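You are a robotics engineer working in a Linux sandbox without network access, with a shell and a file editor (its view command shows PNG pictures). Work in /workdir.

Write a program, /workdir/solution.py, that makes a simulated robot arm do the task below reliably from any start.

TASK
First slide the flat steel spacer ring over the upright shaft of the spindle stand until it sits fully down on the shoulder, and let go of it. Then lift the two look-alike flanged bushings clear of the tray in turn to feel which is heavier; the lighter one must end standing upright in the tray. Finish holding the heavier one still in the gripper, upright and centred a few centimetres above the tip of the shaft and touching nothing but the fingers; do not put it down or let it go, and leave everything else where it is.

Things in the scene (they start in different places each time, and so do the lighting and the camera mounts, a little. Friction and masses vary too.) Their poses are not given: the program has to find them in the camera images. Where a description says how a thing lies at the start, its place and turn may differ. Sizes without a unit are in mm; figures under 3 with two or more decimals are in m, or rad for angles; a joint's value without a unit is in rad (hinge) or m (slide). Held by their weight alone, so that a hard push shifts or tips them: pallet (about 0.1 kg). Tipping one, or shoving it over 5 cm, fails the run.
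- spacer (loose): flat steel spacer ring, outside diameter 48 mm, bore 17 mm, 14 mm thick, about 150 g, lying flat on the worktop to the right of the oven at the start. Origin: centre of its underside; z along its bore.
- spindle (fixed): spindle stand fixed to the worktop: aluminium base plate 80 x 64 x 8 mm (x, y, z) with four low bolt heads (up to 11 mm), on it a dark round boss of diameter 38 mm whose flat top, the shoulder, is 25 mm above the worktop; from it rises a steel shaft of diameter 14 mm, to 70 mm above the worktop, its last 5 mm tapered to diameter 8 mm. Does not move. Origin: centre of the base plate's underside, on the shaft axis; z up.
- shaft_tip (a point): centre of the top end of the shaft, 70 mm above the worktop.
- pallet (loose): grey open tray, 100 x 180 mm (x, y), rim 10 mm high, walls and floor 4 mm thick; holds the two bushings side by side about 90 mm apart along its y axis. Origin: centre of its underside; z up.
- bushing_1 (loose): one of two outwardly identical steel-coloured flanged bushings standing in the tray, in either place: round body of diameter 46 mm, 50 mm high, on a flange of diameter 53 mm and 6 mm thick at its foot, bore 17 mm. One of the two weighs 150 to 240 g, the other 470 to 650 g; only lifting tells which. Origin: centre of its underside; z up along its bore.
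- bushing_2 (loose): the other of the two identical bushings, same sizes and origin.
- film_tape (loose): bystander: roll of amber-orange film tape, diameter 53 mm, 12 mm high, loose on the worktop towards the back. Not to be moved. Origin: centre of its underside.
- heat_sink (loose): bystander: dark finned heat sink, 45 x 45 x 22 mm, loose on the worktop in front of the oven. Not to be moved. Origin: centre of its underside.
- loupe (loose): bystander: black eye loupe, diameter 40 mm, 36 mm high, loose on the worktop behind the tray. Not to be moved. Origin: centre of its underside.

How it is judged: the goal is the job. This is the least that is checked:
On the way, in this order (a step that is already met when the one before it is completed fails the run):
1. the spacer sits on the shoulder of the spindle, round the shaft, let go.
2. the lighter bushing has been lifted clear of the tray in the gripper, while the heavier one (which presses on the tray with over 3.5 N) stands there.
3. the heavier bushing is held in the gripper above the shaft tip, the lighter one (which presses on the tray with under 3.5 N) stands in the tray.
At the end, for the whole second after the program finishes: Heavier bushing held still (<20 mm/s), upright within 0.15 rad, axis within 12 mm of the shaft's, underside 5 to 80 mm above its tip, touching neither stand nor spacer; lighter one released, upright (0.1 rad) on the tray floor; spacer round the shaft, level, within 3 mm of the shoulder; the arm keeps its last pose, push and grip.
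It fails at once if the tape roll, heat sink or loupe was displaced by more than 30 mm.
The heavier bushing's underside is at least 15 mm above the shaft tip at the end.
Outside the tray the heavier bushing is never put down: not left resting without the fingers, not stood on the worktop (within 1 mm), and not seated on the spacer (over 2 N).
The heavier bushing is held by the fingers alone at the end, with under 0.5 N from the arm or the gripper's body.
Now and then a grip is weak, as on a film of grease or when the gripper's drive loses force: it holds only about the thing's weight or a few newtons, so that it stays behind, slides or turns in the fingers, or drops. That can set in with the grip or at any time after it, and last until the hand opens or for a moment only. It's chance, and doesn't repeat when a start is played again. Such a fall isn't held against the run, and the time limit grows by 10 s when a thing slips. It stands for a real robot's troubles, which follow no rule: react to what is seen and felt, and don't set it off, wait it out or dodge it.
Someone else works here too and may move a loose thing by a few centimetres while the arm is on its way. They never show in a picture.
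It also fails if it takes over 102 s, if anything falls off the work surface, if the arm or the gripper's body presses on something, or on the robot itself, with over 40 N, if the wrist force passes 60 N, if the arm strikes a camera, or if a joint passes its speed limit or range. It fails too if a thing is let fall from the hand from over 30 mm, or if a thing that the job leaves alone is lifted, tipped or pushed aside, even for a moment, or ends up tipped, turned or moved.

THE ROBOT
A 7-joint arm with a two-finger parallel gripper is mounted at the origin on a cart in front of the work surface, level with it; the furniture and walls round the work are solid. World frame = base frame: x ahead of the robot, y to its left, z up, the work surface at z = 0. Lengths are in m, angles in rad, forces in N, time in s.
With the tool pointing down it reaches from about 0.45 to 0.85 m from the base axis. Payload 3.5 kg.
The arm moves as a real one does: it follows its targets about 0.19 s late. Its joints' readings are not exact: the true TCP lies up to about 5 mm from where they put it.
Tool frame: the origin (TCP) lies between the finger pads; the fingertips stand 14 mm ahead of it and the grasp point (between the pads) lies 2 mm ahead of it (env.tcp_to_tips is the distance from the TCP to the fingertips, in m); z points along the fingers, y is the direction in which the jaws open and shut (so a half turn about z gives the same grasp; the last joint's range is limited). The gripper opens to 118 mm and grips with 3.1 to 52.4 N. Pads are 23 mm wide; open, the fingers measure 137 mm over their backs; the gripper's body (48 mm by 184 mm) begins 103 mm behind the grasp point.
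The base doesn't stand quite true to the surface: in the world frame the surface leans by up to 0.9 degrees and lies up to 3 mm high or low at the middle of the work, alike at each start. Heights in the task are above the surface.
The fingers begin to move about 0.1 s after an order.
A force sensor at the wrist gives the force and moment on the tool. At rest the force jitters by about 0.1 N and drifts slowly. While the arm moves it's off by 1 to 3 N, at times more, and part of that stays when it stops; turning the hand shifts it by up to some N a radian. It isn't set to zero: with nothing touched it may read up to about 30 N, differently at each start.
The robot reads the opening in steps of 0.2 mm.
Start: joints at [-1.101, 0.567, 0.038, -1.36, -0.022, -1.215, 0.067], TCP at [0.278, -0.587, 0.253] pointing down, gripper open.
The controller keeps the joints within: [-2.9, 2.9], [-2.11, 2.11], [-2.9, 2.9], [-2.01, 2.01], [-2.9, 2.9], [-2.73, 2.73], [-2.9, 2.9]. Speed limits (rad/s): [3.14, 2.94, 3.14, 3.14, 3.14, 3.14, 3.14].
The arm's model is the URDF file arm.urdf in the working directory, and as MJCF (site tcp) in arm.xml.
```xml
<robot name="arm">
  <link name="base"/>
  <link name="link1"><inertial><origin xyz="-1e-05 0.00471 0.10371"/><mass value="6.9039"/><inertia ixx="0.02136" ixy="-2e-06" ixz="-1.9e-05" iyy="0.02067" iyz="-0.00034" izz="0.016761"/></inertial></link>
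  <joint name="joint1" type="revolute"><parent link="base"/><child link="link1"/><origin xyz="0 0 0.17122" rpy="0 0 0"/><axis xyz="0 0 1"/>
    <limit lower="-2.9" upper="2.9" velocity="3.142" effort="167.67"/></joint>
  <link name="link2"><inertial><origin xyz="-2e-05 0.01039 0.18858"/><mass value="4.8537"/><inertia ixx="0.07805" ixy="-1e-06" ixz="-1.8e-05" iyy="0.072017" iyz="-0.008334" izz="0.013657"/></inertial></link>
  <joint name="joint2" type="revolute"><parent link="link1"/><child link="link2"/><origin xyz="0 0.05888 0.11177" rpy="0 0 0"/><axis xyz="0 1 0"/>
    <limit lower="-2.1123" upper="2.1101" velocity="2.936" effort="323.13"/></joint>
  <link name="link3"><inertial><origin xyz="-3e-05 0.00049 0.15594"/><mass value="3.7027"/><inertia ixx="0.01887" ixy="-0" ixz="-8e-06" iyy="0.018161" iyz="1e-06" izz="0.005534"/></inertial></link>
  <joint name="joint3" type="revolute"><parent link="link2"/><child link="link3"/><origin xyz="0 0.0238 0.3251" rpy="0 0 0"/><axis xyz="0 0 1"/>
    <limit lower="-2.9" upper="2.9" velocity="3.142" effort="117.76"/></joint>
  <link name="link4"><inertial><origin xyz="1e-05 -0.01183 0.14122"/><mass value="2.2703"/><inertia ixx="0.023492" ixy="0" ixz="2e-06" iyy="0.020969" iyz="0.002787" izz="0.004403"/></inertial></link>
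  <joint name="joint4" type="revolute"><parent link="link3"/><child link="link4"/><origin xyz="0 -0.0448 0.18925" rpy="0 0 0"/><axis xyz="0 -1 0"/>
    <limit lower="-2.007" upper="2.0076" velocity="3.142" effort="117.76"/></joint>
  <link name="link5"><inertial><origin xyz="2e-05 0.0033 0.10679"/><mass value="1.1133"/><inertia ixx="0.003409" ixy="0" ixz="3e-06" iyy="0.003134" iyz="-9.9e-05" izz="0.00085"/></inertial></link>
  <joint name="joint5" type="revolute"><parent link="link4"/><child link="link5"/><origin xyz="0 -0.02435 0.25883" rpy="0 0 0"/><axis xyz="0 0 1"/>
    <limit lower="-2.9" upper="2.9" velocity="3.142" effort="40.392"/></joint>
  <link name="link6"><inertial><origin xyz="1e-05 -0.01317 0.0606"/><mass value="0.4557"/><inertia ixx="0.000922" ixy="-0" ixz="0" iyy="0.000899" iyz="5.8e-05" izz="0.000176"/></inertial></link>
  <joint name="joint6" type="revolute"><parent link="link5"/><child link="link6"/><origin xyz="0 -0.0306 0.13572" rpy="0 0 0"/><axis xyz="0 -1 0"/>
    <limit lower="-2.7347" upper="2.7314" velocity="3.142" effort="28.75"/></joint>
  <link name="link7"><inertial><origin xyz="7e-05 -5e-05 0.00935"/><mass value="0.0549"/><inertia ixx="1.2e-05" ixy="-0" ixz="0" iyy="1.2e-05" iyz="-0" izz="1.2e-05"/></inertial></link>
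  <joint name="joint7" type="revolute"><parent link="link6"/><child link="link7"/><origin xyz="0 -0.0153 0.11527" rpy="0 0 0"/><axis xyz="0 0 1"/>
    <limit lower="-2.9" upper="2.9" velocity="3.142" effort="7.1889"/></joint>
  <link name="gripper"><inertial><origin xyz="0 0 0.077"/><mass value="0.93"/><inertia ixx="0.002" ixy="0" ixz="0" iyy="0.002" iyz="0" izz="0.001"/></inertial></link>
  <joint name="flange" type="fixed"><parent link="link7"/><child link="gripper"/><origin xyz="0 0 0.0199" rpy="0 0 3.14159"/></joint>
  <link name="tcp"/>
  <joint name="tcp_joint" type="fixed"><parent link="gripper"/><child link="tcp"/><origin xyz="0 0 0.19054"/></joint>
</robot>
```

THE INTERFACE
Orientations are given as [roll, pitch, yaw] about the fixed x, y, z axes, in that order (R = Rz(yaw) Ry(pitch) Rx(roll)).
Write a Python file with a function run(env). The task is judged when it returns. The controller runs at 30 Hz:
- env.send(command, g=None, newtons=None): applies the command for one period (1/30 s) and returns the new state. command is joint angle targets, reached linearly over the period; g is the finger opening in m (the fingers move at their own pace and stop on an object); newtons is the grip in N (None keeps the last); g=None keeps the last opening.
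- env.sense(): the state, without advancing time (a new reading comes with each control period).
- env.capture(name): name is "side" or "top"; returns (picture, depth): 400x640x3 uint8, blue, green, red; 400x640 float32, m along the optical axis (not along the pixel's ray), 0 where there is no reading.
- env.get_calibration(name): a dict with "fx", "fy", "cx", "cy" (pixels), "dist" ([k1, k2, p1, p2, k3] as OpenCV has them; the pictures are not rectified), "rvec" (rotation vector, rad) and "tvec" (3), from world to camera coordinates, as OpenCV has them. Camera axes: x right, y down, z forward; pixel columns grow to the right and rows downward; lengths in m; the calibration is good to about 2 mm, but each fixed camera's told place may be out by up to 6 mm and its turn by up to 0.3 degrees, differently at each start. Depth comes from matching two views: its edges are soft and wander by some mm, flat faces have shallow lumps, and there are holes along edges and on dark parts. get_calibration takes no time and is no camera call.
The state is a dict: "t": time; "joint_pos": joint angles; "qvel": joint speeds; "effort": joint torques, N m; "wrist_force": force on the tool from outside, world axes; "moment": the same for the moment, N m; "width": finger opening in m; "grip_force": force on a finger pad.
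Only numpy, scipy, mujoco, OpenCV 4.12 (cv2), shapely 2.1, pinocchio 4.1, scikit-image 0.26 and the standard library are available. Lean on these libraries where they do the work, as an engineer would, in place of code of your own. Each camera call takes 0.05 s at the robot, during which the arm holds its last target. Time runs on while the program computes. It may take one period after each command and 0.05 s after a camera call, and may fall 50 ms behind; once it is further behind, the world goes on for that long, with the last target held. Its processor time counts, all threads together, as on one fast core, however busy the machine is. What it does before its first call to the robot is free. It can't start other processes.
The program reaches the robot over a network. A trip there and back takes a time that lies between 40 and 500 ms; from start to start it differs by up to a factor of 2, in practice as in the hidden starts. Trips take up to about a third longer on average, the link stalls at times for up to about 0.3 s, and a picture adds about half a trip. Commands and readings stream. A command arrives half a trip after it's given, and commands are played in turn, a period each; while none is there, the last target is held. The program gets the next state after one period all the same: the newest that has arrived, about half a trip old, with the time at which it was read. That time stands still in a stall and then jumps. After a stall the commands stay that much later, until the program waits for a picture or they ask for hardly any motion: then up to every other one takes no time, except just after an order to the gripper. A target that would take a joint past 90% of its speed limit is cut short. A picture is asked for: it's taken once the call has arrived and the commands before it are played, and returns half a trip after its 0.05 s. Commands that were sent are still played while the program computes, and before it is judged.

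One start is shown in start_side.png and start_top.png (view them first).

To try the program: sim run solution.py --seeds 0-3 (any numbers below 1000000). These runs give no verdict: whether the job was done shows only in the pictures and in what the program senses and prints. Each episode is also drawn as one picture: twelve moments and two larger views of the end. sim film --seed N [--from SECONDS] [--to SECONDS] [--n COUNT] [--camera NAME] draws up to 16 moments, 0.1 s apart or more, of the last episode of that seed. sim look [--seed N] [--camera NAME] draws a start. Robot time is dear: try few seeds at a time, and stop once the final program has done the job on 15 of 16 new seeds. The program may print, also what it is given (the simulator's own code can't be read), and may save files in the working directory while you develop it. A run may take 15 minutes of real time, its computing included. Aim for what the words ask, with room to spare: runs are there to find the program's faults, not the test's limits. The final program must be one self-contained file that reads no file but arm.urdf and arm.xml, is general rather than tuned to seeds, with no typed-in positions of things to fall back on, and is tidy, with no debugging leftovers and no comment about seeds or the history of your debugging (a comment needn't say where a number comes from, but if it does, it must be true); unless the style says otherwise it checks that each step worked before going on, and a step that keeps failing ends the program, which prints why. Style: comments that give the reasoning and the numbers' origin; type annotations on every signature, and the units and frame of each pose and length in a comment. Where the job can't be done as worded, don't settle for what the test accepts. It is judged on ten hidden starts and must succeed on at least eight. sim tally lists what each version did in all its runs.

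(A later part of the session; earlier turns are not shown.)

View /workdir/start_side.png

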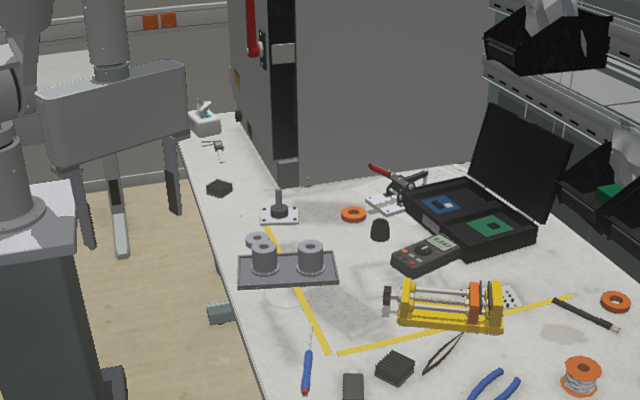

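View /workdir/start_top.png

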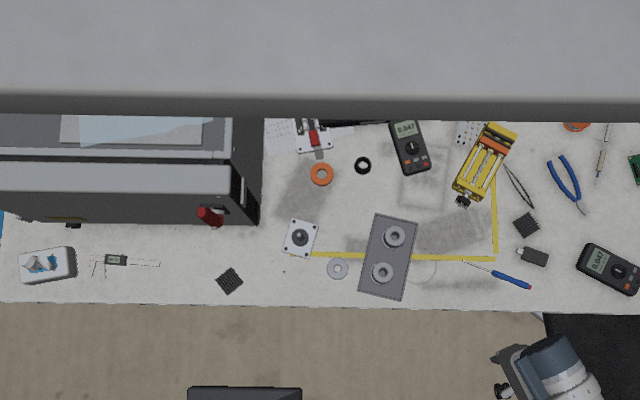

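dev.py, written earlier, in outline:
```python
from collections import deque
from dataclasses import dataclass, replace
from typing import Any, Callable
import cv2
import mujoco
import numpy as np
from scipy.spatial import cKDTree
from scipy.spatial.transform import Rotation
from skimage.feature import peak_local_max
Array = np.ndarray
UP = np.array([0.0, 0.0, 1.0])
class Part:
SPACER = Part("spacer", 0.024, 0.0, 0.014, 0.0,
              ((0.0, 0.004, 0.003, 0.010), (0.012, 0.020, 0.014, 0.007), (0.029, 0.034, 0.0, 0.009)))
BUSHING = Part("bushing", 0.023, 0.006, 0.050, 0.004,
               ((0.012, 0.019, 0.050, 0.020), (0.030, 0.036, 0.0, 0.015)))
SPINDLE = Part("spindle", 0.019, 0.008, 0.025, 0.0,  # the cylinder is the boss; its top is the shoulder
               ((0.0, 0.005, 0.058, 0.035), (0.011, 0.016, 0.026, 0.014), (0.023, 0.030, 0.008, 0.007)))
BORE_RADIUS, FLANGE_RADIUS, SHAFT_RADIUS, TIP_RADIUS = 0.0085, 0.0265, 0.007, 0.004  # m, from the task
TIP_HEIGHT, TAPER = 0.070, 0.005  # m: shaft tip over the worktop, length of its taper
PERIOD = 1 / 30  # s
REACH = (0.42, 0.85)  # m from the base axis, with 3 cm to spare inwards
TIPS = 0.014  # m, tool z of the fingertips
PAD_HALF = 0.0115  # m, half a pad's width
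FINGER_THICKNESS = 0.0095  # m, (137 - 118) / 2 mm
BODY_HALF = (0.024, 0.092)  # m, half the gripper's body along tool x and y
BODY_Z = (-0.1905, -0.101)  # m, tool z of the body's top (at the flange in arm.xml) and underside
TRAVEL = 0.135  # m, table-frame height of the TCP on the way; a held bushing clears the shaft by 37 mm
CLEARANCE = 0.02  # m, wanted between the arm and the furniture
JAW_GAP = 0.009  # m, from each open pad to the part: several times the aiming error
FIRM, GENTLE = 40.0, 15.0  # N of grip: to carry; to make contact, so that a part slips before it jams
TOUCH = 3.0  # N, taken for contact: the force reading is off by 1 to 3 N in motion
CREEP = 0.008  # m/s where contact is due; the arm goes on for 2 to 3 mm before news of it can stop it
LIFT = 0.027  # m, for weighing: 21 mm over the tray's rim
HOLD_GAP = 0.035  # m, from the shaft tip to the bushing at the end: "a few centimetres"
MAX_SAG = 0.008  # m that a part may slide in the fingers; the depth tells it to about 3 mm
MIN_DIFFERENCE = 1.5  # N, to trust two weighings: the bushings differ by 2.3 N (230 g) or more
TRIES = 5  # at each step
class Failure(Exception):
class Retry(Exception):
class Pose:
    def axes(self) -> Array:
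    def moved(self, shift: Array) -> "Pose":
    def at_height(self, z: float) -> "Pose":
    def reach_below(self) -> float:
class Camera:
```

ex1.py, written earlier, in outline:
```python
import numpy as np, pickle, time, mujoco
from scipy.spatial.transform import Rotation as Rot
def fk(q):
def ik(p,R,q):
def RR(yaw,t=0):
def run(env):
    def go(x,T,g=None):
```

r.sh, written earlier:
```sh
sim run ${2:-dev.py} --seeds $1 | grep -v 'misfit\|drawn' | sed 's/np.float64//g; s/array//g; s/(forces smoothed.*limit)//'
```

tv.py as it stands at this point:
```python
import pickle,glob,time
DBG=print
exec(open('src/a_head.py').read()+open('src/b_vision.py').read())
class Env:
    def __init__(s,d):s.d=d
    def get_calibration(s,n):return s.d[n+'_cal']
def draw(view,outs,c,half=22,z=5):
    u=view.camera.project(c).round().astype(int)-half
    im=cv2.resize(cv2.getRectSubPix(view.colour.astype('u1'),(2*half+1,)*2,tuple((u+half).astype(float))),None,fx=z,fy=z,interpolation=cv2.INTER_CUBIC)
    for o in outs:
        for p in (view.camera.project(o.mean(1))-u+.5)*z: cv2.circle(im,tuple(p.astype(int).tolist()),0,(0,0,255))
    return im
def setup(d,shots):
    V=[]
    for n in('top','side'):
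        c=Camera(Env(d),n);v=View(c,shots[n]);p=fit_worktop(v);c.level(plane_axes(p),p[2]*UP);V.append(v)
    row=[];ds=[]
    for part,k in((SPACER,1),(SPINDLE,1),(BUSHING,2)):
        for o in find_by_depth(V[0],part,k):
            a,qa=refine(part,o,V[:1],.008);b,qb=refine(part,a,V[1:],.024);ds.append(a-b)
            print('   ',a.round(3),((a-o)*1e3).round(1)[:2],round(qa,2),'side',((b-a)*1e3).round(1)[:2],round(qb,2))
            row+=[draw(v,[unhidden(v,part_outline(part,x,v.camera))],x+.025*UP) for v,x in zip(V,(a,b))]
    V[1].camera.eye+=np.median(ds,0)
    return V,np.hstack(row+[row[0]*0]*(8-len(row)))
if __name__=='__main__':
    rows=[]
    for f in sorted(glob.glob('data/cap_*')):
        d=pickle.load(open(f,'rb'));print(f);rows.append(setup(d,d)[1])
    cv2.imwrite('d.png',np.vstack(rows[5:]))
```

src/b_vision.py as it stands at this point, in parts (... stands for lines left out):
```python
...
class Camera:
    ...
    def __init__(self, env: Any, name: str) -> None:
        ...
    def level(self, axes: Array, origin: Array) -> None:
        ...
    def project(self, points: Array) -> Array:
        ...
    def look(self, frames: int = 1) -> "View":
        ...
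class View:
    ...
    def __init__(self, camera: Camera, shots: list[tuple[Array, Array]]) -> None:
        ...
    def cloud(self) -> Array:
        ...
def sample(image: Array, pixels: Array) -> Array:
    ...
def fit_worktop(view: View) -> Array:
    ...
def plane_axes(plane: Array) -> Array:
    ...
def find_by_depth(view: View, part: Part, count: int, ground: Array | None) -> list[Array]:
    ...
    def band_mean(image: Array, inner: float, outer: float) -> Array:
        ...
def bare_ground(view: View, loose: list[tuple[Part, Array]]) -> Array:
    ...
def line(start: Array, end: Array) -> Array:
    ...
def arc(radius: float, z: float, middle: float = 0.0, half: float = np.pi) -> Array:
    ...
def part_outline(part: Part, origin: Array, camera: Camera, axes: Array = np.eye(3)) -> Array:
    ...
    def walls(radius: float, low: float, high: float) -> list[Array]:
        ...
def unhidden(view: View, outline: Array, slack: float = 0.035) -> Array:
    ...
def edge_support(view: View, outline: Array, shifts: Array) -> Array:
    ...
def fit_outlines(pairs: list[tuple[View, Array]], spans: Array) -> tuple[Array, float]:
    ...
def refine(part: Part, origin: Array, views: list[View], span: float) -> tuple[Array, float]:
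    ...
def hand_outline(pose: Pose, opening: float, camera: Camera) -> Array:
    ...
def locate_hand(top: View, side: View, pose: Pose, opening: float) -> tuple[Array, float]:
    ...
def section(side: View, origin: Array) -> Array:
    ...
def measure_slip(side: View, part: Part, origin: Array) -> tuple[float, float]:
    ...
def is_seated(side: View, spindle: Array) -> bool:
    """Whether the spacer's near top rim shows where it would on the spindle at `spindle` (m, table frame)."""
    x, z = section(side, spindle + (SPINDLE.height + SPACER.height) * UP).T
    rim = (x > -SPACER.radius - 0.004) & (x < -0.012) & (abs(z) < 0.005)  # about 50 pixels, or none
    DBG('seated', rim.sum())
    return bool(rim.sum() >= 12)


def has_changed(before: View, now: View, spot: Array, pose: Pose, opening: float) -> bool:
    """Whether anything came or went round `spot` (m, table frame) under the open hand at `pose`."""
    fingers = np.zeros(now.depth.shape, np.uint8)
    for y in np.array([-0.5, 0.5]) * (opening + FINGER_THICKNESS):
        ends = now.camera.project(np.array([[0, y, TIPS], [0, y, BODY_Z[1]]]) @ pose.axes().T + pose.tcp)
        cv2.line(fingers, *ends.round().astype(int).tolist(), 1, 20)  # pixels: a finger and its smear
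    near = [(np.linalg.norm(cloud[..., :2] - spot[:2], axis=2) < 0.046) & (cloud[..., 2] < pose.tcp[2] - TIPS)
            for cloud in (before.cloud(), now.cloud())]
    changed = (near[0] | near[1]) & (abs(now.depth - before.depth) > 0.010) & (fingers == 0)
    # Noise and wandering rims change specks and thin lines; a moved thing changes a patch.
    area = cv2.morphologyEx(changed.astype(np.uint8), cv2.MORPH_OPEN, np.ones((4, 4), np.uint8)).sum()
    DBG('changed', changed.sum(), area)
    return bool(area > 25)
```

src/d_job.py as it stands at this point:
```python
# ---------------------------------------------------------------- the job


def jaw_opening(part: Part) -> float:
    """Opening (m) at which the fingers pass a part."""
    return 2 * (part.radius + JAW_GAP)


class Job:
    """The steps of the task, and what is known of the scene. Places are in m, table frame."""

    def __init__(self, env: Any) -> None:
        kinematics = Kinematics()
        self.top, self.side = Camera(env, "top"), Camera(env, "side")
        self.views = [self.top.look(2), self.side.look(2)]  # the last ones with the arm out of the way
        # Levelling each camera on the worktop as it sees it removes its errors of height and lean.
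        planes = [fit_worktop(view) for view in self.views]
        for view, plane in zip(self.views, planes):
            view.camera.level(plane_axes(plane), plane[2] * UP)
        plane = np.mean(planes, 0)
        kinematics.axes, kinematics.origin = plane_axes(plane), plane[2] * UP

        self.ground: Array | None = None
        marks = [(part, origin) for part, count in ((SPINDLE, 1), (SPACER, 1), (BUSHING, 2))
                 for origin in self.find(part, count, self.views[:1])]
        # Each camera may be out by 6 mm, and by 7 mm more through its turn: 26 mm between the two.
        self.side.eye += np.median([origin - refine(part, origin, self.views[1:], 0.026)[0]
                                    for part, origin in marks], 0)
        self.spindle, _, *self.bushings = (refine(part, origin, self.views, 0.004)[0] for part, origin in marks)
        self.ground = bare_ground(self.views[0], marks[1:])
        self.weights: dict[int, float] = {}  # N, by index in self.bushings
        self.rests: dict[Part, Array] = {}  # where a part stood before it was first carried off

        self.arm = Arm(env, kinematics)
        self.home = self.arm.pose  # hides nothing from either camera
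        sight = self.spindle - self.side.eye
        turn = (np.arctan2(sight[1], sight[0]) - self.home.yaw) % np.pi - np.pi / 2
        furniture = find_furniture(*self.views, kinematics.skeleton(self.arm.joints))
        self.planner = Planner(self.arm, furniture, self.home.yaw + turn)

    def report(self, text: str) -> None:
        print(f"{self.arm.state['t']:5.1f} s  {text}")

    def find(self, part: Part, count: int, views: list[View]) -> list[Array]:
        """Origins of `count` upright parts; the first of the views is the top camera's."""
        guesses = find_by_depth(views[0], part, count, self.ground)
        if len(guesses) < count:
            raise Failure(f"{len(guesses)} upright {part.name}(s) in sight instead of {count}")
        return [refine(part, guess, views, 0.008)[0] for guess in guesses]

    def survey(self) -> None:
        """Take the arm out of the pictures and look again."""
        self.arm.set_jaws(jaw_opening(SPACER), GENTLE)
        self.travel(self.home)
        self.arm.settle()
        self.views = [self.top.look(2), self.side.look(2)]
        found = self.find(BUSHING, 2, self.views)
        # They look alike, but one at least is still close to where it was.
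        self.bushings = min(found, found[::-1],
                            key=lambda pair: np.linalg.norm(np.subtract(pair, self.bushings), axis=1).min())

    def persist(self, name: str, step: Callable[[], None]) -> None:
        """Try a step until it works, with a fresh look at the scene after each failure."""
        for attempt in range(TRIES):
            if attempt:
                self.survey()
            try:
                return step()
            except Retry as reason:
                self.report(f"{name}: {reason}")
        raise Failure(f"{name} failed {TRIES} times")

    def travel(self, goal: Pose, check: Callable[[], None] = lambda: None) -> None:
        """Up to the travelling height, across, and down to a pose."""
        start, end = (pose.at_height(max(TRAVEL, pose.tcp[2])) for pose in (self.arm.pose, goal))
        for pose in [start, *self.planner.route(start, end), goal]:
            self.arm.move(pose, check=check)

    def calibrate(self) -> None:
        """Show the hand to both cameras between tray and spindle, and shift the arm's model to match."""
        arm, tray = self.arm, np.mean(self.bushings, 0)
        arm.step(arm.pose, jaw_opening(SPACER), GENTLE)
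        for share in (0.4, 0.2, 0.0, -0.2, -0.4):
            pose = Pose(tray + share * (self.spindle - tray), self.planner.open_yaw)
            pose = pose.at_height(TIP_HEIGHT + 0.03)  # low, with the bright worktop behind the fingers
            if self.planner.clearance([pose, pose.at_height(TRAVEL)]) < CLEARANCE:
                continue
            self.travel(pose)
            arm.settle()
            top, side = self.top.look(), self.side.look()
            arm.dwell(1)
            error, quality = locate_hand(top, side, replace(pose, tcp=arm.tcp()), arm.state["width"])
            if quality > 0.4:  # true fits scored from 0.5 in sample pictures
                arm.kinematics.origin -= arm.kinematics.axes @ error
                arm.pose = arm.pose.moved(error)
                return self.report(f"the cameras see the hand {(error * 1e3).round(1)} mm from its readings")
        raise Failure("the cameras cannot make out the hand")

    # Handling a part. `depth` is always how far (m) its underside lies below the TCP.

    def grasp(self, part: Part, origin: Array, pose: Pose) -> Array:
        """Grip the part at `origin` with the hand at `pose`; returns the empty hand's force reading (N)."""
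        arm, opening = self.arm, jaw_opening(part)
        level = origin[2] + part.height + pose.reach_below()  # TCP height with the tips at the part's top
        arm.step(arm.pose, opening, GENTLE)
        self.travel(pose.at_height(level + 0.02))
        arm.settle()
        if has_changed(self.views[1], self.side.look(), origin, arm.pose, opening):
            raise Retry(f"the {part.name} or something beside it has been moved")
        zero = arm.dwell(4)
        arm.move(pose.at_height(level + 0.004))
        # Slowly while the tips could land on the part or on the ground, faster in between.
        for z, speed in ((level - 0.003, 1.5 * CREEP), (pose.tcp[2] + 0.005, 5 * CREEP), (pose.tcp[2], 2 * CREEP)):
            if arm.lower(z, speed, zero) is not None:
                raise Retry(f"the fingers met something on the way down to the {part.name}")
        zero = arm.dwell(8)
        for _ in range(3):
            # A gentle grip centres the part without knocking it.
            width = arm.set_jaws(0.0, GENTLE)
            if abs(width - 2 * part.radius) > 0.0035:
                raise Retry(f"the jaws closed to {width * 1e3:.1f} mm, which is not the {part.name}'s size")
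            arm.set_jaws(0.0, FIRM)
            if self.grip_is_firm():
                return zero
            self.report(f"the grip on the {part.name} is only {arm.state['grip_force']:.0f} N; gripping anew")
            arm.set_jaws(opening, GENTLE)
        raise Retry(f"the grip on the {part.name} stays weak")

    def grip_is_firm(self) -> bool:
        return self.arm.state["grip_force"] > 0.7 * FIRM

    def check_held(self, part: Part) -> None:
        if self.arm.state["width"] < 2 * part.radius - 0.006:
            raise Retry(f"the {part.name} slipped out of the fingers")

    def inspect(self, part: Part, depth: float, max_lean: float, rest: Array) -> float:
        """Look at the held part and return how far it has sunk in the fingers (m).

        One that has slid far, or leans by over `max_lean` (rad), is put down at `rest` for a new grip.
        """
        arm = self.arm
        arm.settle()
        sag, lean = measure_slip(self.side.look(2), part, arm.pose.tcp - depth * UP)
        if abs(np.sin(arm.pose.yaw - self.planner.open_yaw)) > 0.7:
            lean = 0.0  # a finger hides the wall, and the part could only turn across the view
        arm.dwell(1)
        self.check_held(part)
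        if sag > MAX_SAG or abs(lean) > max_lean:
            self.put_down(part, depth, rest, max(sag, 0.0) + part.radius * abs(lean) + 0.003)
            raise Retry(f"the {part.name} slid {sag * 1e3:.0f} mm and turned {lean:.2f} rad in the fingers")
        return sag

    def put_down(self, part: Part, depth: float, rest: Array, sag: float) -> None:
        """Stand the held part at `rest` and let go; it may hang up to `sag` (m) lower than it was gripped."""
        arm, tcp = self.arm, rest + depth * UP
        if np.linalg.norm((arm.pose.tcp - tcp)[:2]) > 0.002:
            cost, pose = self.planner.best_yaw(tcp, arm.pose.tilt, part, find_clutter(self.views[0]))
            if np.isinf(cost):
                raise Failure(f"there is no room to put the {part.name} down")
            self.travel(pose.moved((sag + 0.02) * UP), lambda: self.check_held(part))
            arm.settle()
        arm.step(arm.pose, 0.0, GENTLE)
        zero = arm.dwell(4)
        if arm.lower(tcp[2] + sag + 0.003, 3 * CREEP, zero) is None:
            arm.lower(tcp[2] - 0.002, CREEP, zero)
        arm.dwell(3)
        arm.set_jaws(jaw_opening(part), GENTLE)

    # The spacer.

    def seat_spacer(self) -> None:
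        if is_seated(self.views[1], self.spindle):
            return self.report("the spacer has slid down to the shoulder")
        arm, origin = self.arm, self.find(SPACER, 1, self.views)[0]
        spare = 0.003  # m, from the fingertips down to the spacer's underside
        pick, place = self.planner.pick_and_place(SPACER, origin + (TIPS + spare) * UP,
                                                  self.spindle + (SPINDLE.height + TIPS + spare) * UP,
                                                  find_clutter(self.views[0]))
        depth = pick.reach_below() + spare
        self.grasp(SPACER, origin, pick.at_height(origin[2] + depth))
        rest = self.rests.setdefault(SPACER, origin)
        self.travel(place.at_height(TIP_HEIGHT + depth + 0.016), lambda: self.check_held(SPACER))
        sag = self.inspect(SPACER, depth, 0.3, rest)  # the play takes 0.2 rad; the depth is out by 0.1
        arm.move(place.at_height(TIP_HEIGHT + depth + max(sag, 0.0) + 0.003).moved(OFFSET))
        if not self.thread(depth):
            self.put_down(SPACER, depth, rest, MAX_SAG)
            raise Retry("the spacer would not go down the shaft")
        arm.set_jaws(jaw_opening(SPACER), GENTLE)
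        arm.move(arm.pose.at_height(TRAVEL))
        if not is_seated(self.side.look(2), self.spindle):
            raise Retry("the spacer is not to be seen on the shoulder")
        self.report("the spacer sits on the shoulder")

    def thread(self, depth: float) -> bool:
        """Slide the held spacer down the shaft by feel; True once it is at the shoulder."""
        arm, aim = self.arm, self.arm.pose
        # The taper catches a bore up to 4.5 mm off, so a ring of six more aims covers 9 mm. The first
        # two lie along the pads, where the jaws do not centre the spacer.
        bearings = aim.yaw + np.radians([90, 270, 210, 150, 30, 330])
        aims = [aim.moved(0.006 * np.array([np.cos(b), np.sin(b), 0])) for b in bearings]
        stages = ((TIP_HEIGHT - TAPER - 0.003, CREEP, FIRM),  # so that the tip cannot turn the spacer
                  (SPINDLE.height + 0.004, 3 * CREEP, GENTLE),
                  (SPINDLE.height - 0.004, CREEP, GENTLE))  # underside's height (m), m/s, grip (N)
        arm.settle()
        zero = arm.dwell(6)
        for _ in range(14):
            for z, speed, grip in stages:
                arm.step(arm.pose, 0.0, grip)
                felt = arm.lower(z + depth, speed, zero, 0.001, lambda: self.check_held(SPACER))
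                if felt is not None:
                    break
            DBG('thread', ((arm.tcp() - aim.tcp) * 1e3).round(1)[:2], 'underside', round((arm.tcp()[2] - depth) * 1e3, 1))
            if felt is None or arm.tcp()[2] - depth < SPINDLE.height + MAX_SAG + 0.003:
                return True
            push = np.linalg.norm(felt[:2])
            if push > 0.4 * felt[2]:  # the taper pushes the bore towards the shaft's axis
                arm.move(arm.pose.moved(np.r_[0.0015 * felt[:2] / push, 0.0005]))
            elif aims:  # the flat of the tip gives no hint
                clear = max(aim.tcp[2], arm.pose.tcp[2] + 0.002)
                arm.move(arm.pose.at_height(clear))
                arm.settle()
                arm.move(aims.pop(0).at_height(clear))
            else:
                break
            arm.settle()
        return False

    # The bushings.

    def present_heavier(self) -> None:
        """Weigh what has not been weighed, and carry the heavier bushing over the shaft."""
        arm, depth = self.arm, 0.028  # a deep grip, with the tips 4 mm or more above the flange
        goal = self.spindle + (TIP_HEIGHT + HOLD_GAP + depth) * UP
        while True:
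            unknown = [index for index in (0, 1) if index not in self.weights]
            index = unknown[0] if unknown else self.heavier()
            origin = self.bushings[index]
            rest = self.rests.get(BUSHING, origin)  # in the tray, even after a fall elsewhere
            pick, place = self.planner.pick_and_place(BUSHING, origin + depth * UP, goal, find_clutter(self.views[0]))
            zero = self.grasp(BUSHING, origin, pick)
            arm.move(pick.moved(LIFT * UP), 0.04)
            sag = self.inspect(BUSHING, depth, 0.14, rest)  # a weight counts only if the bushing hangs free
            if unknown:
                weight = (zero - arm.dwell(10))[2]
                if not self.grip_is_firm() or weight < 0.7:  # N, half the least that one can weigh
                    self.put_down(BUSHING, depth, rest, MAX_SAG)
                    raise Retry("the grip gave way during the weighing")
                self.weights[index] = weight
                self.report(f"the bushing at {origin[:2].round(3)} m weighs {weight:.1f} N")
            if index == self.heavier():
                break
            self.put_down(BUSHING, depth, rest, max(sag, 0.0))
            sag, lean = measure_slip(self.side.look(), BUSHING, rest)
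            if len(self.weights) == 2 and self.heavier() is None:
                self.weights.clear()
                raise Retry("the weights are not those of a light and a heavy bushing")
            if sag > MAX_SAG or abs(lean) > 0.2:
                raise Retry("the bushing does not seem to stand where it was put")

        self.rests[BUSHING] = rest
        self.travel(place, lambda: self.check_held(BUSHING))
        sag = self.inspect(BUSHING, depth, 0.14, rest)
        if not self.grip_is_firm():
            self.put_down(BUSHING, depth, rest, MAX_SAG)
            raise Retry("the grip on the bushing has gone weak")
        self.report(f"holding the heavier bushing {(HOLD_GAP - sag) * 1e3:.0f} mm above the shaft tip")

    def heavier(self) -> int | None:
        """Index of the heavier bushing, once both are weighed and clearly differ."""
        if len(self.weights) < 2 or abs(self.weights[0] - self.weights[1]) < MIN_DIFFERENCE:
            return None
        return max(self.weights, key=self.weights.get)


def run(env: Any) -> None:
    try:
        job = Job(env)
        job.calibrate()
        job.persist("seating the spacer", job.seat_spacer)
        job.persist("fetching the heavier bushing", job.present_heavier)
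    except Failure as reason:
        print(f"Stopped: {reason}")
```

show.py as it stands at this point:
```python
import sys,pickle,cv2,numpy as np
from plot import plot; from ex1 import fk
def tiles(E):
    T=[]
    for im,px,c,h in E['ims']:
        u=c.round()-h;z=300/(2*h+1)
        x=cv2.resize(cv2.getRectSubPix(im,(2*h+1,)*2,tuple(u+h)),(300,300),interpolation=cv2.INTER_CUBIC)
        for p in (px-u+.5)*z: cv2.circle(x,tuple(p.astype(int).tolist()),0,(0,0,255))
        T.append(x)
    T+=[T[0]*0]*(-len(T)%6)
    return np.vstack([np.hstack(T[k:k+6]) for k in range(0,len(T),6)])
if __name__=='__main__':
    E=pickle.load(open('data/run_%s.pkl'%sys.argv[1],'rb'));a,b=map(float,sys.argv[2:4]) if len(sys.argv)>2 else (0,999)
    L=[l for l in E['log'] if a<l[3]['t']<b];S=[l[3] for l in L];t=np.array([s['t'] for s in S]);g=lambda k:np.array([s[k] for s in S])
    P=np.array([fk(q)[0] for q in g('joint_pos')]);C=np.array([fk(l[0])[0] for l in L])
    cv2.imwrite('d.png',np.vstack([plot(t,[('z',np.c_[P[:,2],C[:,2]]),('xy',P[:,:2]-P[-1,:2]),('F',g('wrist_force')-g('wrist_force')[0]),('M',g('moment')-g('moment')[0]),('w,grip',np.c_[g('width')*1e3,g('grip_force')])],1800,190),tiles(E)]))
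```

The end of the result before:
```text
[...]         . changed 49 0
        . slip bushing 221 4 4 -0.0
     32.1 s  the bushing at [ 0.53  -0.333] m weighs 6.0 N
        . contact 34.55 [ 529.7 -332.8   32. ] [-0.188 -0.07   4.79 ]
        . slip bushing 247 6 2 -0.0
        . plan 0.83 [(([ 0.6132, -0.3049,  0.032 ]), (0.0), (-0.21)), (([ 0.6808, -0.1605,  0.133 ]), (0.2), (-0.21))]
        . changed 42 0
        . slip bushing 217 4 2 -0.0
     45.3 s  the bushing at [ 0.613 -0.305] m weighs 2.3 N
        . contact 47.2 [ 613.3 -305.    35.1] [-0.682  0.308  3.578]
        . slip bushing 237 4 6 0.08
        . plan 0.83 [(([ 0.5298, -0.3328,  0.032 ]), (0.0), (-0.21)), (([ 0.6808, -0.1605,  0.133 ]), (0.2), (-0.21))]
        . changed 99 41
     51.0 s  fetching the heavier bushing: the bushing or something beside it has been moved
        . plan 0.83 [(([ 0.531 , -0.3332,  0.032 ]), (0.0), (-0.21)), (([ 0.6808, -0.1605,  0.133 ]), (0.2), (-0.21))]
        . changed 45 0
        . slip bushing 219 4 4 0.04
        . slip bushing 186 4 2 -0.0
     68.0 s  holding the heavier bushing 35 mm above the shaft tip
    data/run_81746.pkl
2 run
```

```bash
cd /workdir; python - <<'E'
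s=open('src/b_vision.py').read()
s=s.replace("    changed = (near[0] | near[1]) & (abs(now.depth - before.depth) > 0.010) & (fingers == 0)","    difference = cv2.medianBlur(np.nan_to_num(now.depth - before.depth), 3)  # m\n    changed = (near[0] | near[1]) & (abs(difference) > 0.010) & (fingers == 0)")
s=s.replace("spot: Array, pose: Pose, opening: float) -> bool","part: Part, spot: Array, pose: Pose, opening: float) -> bool").replace("round `spot` (m, table frame) under the open hand at `pose`","round the part at `spot` (m, table frame), under the open hand").replace("return bool(area > 25)","return bool(area > 2400 * part.height)  # pixels: a fifth of the part's side view")
open('src/b_vision.py','w').write(s)
s=open('src/d_job.py').read()
s=s.replace("self.side.look(), origin, arm.pose","self.side.look(), part, origin, arm.pose").replace("(SPINDLE.height - 0.004, CREEP, GENTLE)","(SPINDLE.height - 0.004, 0.6 * CREEP, GENTLE)")
open('src/d_job.py','w').write(s)
E
python tv.py | grep side | cut -c26- | paste - - - -| tr -s ' '
cat src/*.py > dev.py
cat > inj_a.txt <<'E'
OFFSET = np.array([0.006, -0.005, 0])
E
cat > inj_b.txt <<'E'
_ch = Job.check_held; _done = set()
def ch(self, part):
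    if part not in _done and np.linalg.norm((self.arm.pose.tcp - self.spindle)[:2]) < (0.03 if part is SPACER else 0.06):
        _done.add(part); print('INJECT drop', part.name)
        self.arm.step(self.arm.pose, 0.056); self._n = 8
    if getattr(self, '_n', 0):
        self._n -= 1
        if not self._n: self.arm.step(self.arm.pose, 0.0)
    _ch(self, part)
Job.check_held = ch
E
cat dev.py inj_a.txt > dev_a.py; cat dev.py inj_b.txt > dev_b.py
sh r.sh 4-5 >o1 & sh r.sh 8 dev_a.py > o2 & sh r.sh 9 dev_b.py >o3; wait; cat o1 o2 o3
```

```text
seed 4: ran (51.78 s, 1.43 s of it while the program computed)
  peaks : {'wrist_N': 19.96, 'joint_speed': 0.48}
  printed:
        . hand [0.1 0.7 0.2] [-4.7 -0.7 -1. ] 0.7
      4.8 s  the cameras see the hand [-4.6 -0.1 -0.8] mm from its readings
        . seated 0
        . plan 1.67 [(([ 0.5525, -0.2057,  0.017 ]), (0.0), (-0.49)), (([ 0.4865, -0.069 ,  0.042 ]), (-0.2), (-0.49))]
        . changed 76 0
        . slip spacer 275 4 2 0.04
        . contact 21.0 [486.5 -68.9  45.8] [-0.841  0.837  3.606]
        . thread [0.  0.1] underside 25.0
        . seated 47
     22.4 s  the spacer sits on the shoulder
        . plan 0.8 [(([ 0.5998, -0.3679,  0.032 ]), (0.0), (0.0)), (([ 0.4865, -0.069 ,  0.133 ]), (-0.8), (0.0))]
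        . changed 18 0
        . slip bushing 215 4 4 -0.04
     32.8 s  the bushing at [ 0.6   -0.368] m weighs 2.0 N
        . contact 35.35 [ 599.8 -368.    32. ] [0.105 0.385 3.34 ]
        . slip bushing 240 4 2 0.08
        . plan 0.8 [(([ 0.5127, -0.3565,  0.032 ]), (0.0), (0.0)), (([ 0.4865, -0.069 ,  0.133 ]), (-0.8), (0.0))]
        . changed 21 0
        . slip bushing 226 4 2 0.04
     46.1 s  the bushing at [ 0.513 -0.356] m weighs 5.7 N
        . slip bushing 169 4 6 -0.0
     50.3 s  holding the heavier bushing 31 mm above the shaft tip
    data/run_34230.pkl
seed 5: ran (62.22 s, 1.2 s of it while the program computed)
  peaks : {'wrist_N': 15.98, 'joint_speed': 0.51}
  printed:
        . hand [-0.1 -0.4  1.2] [ 0.4 -1.5  1.5] 0.73
      4.8 s  the cameras see the hand [ 0.2 -1.9  2.7] mm from its readings
        . seated 0
        . plan 0.42 [(([ 0.5448, -0.2007,  0.017 ]), (0.0), (-0.14)), (([ 0.6482, -0.2398,  0.042 ]), (0.0), (-0.14))]
        . changed 3 0
        . slip spacer 157 6 2 0.04
        . contact 20.9167 [ 646.2 -242.9   43.1] [-0.479  0.425  5.17 ]
        . thread [-2.  -3.1] underside 24.6
        . seated 49
     22.3 s  the spacer sits on the shoulder
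        . plan 0.21 [(([ 0.5876, -0.3818,  0.032 ]), (0.0), (-0.07)), (([ 0.6482, -0.2398,  0.133 ]), (0.0), (-0.07))]
        . changed 21 0
        . slip bushing 232 2 2 0.04
     31.9 s  the bushing at [ 0.588 -0.382] m weighs 5.7 N
        . contact 34.2333 [ 587.5 -382.    32.1] [-0.141  0.291  4.467]
        . slip bushing 268 0 2 0.04
        . plan 0.21 [(([ 0.5052, -0.3748,  0.032 ]), (0.0), (-0.07)), (([ 0.6482, -0.2398,  0.133 ]), (0.0), (-0.07))]
        . changed 24 0
        . slip bushing 235 2 2 -0.0
     44.7 s  the bushing at [ 0.505 -0.375] m weighs 1.8 N
        . contact 47.0167 [ 505.1 -375.    31.9] [-0.403  0.733  7.808]
        . slip bushing 273 2 2 0.08
        . plan 0.21 [(([ 0.5876, -0.3818,  0.032 ]), (0.0), (-0.07)), (([ 0.6482, -0.2398,  0.133 ]), (0.0), (-0.07))]
        . changed 59 0
        . slip bushing 223 2 4 0.04
        . slip bushing 193 2 2 0.04
     60.8 s  holding the heavier bushing 35 mm above the shaft tip
    data/run_52977.pkl
2 run
seed 8: ran (78.87 s, 1.69 s of it while the program computed)
  peaks : {'wrist_N': 22.94, 'joint_speed': 0.47}; upsets: ['spacer was moved 16 mm at 3.6 s']
  printed:
        . hand [-0.2 -0.9  2.4] [ 0.1 -2.4  0.3] 0.68
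      5.1 s  the cameras see the hand [-0.1 -3.3  2.7] mm from its readings
        . seated 0
        . plan 0.63 [(([ 0.6365, -0.1883,  0.017 ]), (0.0), (-0.21)), (([ 0.4989, -0.1877,  0.042 ]), (0.0), (-0.21))]
        . changed 192 103
      8.4 s  seating the spacer: the spacer or something beside it has been moved
        . seated 0
        . plan 0.84 [(([ 0.6458, -0.1753,  0.017 ]), (0.0), (-0.28)), (([ 0.4989, -0.1877,  0.042 ]), (0.0), (-0.28))]
        . changed 2 0
        . slip spacer 165 4 4 0.12
        . contact 27.375 [ 506.2 -193.5   89.8] [-0.524 -0.819  6.344]
        . thread [ 1.3 -0.8] underside 70.2
        . contact 30.575 [ 504.5 -199.6   89.6] [-0.42  -0.416  3.395]
        . thread [-0.4 -6.9] underside 70.0
        . contact 33.4083 [ 506.3 -186.6   89.6] [-0.071  0.511  9.28 ]
        . thread [1.4 6.1] underside 70.0
        . contact 36.7917 [ 511.2 -191.6   89.9] [-0.281 -0.451  6.55 ]
        . thread [6.3 1.1] underside 70.2
        . contact 40.0417 [ 510.2 -197.5   89.7] [-0.746 -1.146  6.858]
        . thread [ 5.3 -4.8] underside 70.1
        . contact 42.8333 [ 499.5 -194.9   89.3] [-0.262 -0.93   4.928]
        . thread [-5.4 -2.2] underside 69.7
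        . contact 49.9083 [ 498.1 -188.7   44.9] [-0.41  -0.516  5.547]
        . thread [-6.8  4. ] underside 25.3
        . seated 63
     51.3 s  the spacer sits on the shoulder
        . plan 0.21 [(([ 0.5247, -0.3379,  0.032 ]), (0.0), (-0.07)), (([ 0.4989, -0.1877,  0.133 ]), (0.0), (-0.07))]
        . changed 7 0
        . slip bushing 228 4 2 -0.0
     61.3 s  the bushing at [ 0.525 -0.338] m weighs 1.8 N
        . contact 63.675 [ 524.9 -337.6   31.9] [0.136 0.35  4.269]
        . slip bushing 261 2 2 0.12
        . plan 0.21 [(([ 0.613 , -0.3285,  0.032 ]), (0.0), (-0.07)), (([ 0.4989, -0.1877,  0.133 ]), (0.0), (-0.07))]
        . changed 5 0
        . slip bushing 216 2 2 0.04
     74.5 s  the bushing at [ 0.613 -0.328] m weighs 5.4 N
        . slip bushing 187 2 4 -0.0
     77.4 s  holding the heavier bushing 33 mm above the shaft tip
    data/run_74735.pkl
1 run
seed 9: ran (96.03 s, 2.33 s of it while the program computed)
  peaks : {'wrist_N': 14.35, 'joint_speed': 0.58}; upsets: ['spacer was moved 22 mm at 2.6 s']
  printed:
        . hand [0.8 4.7 2.7] [ 7.1 -4.9 -0.3] 0.72
      4.3 s  the cameras see the hand [ 7.9 -0.2  2.4] mm from its readings
        . seated 0
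        . plan 0.84 [(([ 0.5923, -0.2157,  0.017 ]), (0.0), (-0.28)), (([ 0.4967, -0.119 ,  0.042 ]), (0.0), (-0.28))]
        . changed 316 288
      7.4 s  seating the spacer: the spacer or something beside it has been moved
        . seated 0
        . plan 0.84 [(([ 0.5738, -0.2262,  0.017 ]), (0.0), (-0.28)), (([ 0.4967, -0.119 ,  0.042 ]), (0.0), (-0.28))]
        . changed 0 0
    INJECT drop spacer
     21.1 s  seating the spacer: the spacer slipped out of the fingers
        . seated 0
        . plan 0.84 [(([ 0.5437, -0.2168,  0.017 ]), (0.0), (-0.28)), (([ 0.4967, -0.119 ,  0.042 ]), (0.0), (-0.28))]
        . changed 0 0
        . slip spacer 283 2 2 -0.0
        . contact 41.0333 [ 496.5 -116.2   44.6] [-0.793 -0.413  6.457]
        . thread [-0.2  2.8] underside 24.9
        . seated 24
     42.3 s  the spacer sits on the shoulder
        . plan 0.45 [(([ 0.6155, -0.3805,  0.032 ]), (0.0), (0.0)), (([ 0.4967, -0.119 ,  0.133 ]), (-0.2), (0.0))]
        . changed 22 0
        . slip bushing 218 4 4 -0.0
     51.7 s  the bushing at [ 0.616 -0.38 ] m weighs 6.1 N
        . contact 54.0083 [ 615.5 -380.5   32. ] [-0.145  0.263  3.342]
        . slip bushing 242 4 2 -0.0
        . plan 0.36 [(([ 0.5317, -0.3963,  0.032 ]), (0.0), (0.0)), (([ 0.4967, -0.119 ,  0.133 ]), (-0.2), (0.0))]
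        . changed 4 0
        . slip bushing 238 2 2 0.08
     64.1 s  the bushing at [ 0.532 -0.396] m weighs 1.7 N
        . contact 66.325 [ 531.6 -396.3   31.9] [-0.107  0.843  4.85 ]
        . slip bushing 275 2 0 -0.0
        . plan 0.45 [(([ 0.6155, -0.3805,  0.032 ]), (0.0), (0.0)), (([ 0.4967, -0.119 ,  0.133 ]), (-0.2), (0.0))]
        . changed 0 0
        . slip bushing 221 4 2 -0.0
    INJECT drop bushing
     78.6 s  fetching the heavier bushing: the bushing slipped out of the fingers
        . plan 0.36 [(([ 0.4734, -0.2376,  0.028 ]), (0.0), (0.0)), (([ 0.4967, -0.119 ,  0.133 ]), (-0.2), (0.0))]
        . changed 5 0
        . slip bushing 288 2 4 0.04
        . slip bushing 158 2 4 -0.0
     94.6 s  holding the heavier bushing 33 mm above the shaft tip
    data/run_54039.pkl
1 run
Traceback (most recent call last):
  File "/workdir/tv.py", line 28, in <module>
    d=pickle.load(open(f,'rb'));print(f);rows.append(setup(d,d)[1])
                                                     ~~~~~^^^^^
  File "/workdir/tv.py", line 19, in setup
    for o in find_by_depth(V[0],part,k):
             ~~~~~~~~~~~~~^^^^^^^^^^^^^
TypeError: find_by_depth() missing 1 required positional argument: 'ground'
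```

```bash
cd /workdir; cat > te.py <<'E'
import dev,pickle
from dev import *
from ex1 import fk
dev.DBG=lambda *a:0
class Env:
    def __init__(s,d):s.d=d;s.c=iter(d['caps'])
    def get_calibration(s,n):return s.d[n+'_cal']
    def capture(s,n):c=next(s.c);return c[2][0],c[2][1].astype('f4')
    def sense(s):return dict(t=0,joint_pos=np.array([-1.101, 0.567, 0.038, -1.36, -0.022, -1.215, 0.067]))
def soft(part,o,views,k):
    t=np.arange(-10,11)*.0005;S=np.stack(np.meshgrid(t,t,[0]),-1).reshape(-1,3)
    o=refine(part,o,views,.006)[0]
    s=sum(edge_support(v,unhidden(v,part_outline(part,o,v.camera)),S) for v in views);w=(s-k*s.max()).clip(0)
    return o+w@S/w.sum()
R=[('48151',[.576,-.235],[.4648,-.1952],[-1.3,-2.2]),('81746',[.57,-.1912],[.6808,-.1605],[-.3,0]),('34230',[.5525,-.2057],[.4865,-.069],[0,.1]),('52977',[.5448,-.2007],[.6482,-.2398],[-2,-3.1]),('06677',[.587,-.292],[.4992,-.1771],[.1,.7]),('91787',[.539,-.287],[.4816,-.1262],[-.3,2.3]),('55474',[.62,-.1588],[.506,-.1615],[0,-.1]),('74735',[.6458,-.1753],[.4989,-.1877],[-1.6,-1.6]),('54039',[.5437,-.2168],[.4967,-.119],[-.2,2.8])]
out=[]
for n,a,b,th in R:
    d=pickle.load(open('data/run_%s.pkl'%n,'rb'));j=Job(Env(d));V=j.views;C=d['caps']
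    I=[i for i in range(len(C)-1) if C[i][0]==C[i+1][0]=='top'];i=I[{'55474':1,'74735':1,'54039':2}.get(n,0)]
    W=[View(c,[(x[2][0],x[2][1].astype('f4')) for x in C[k:k+2]]) for c,k in((j.top,i),(j.side,i+2))]
    u=(j.spindle-j.side.eye)[:2];u/=np.linalg.norm(u);th=np.array(th);m=np.linalg.norm(th);th=th*(1+min(1.1,m)/m)
    truth=((np.array(b)-a)*1e3+th)@u;a=np.r_[a,0];r=[]
    for sl in(np.s_[:1],np.s_[1:],np.s_[:]):
        for k in(.999,.85,.7):r.append((soft(SPINDLE,j.spindle,V[sl],k)-soft(SPACER,a,W[sl],k))[:2]@u*1e3-truth)
    out.append(r);print(n,np.round(r,1),'across',round(th@[u[1],-u[0]],1),round((soft(SPINDLE,j.spindle,V[1:],.85)-np.r_[b,0])[:2]@[u[1],-u[0]]*1e3,1))
out=np.array(out);print(out.mean(0).round(1),out.std(0).round(1));m=(out[:,:3]+out[:,3:6])/2;print(m.T.round(1))
L=pickle.load(open('data/run_74735.pkl','rb'))['log'];S=[l[3] for l in L];t=np.array([s['t'] for s in S]);Wr=np.array([np.r_[s['wrist_force'],s['moment']] for s in S])
z=Wr[(t>26.3)&(t<26.7)].mean(0);end=fk(S[np.searchsorted(t,49)]['joint_pos'])[0]
for tc in(27.375,30.575,33.408,36.79,40.04,42.83):
    i=np.searchsorted(t,tc-.01);p,Rm=fk(S[i]['joint_pos']);print('true',((end-p)*1e3).round(1)[:2],(Wr[i-1:i+12,2]-z[2]).round())
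    for w in(Wr[i-1:i+1].mean(0)-z,Wr[i:i+5].mean(0)-z):
      for Lz in(.19054,.21):
        c=Rm[:,2]*Lz;rz=c[2]-.02;F,M=w[:3],w[3:];print('   ',((np.array([rz*F[0]-M[1],rz*F[1]+M[0]])/F[2]-c[:2])*1e3).round(1),end='')
    print()
E
python te.py
```

```text
48151 [3.1 2.2 1.8 1.7 1.9 1.8 3.8 1.8 2.1] across -1.3 -0.3
81746 [-0.2  0.4 -0.  -0.5 -0.4 -0.4  0.2 -0.3 -0.2] across -0.6 0.0
34230 [ 0.8  1.5  1.5  2.   1.9  2.  -0.2  1.2  1. ] across -0.0 -0.7
52977 [0.9 1.2 1.2 2.9 2.8 2.8 4.3 2.5 3. ] across -1.3 -0.5
06677 [-0.8 -0.5 -0.   2.1  1.8  2.2 -1.6 -0.6 -0.3] across -0.1 0.6
91787 [-3.9 -3.5 -2.9 -0.9  0.4  0.1 -3.5 -2.3 -1.9] across -1.0 0.2
55474 [-1.4 -1.3 -1.2  3.4  3.   3.1  0.1 -0.   0.1] across 0.0 -0.6
74735 [1.9 2.  2.4 3.3 3.2 3.3 2.6 2.6 2.5] across -1.9 0.0
54039 [ 2.1 -0.9 -1.  -4.5 -3.4 -3.9 -3.8 -2.7 -2.6] across -0.9 -0.1
[0.3 0.1 0.2 1.1 1.2 1.2 0.2 0.2 0.4] [2.  1.7 1.6 2.4 2.  2.2 2.8 1.8 1.8]
[[ 2.4 -0.3  1.4  1.9  0.7 -2.4  1.   2.6 -1.2]
 [ 2.   0.   1.7  2.   0.6 -1.6  0.9  2.6 -2.1]
 [ 1.8 -0.2  1.7  2.   1.1 -1.4  0.9  2.9 -2.5]]
true [-7.7  4.6] [ 8. 11. 13. 15. 18. 20. 23. 22. 22. 22. 22. 22. 22.]
    [-10.5   8.5]    [-9.8  6.2]    [-8.8  7.4]    [-7.3  4.8]
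true [-6.  10.7] [ 5.  7.  8. 10. 12. 14. 15. 15. 15. 15. 15. 15. 15.]
    [-7.6 15.8]    [-6.2 13. ]    [-8.5 14. ]    [-7.  10.9]
true [-7.8 -2.3] [14. 16. 17. 18. 20. 21. 25. 25. 24. 24. 24. 24. 23.]
    [-4.2  6.5]    [-5.2  0.9]    [-4.4  6.4]    [-5.3  1. ]
true [-12.7   2.7] [10. 11. 13. 16. 19. 21. 24. 24. 24. 23. 24. 24. 23.]
    [-9.1 10.9]    [-9.3  6.7]    [-9.3  9.8]    [-9.2  5.3]
true [-11.6   8.6] [ 8.  9.  9.  9. 11. 12. 14. 15. 16. 15. 15. 15. 15.]
    [-14.4  16.1]    [-13.   13.7]    [-14.5  15.9]    [-12.8  13. ]
true [-1.  6.] [ 7.  9. 11. 12. 13. 14. 15. 15. 14. 14. 14. 14. 14.]
    [ 2.3 14.4]    [ 2.6 12.6]    [-2.3 13. ]    [-1.6 10.8]
```

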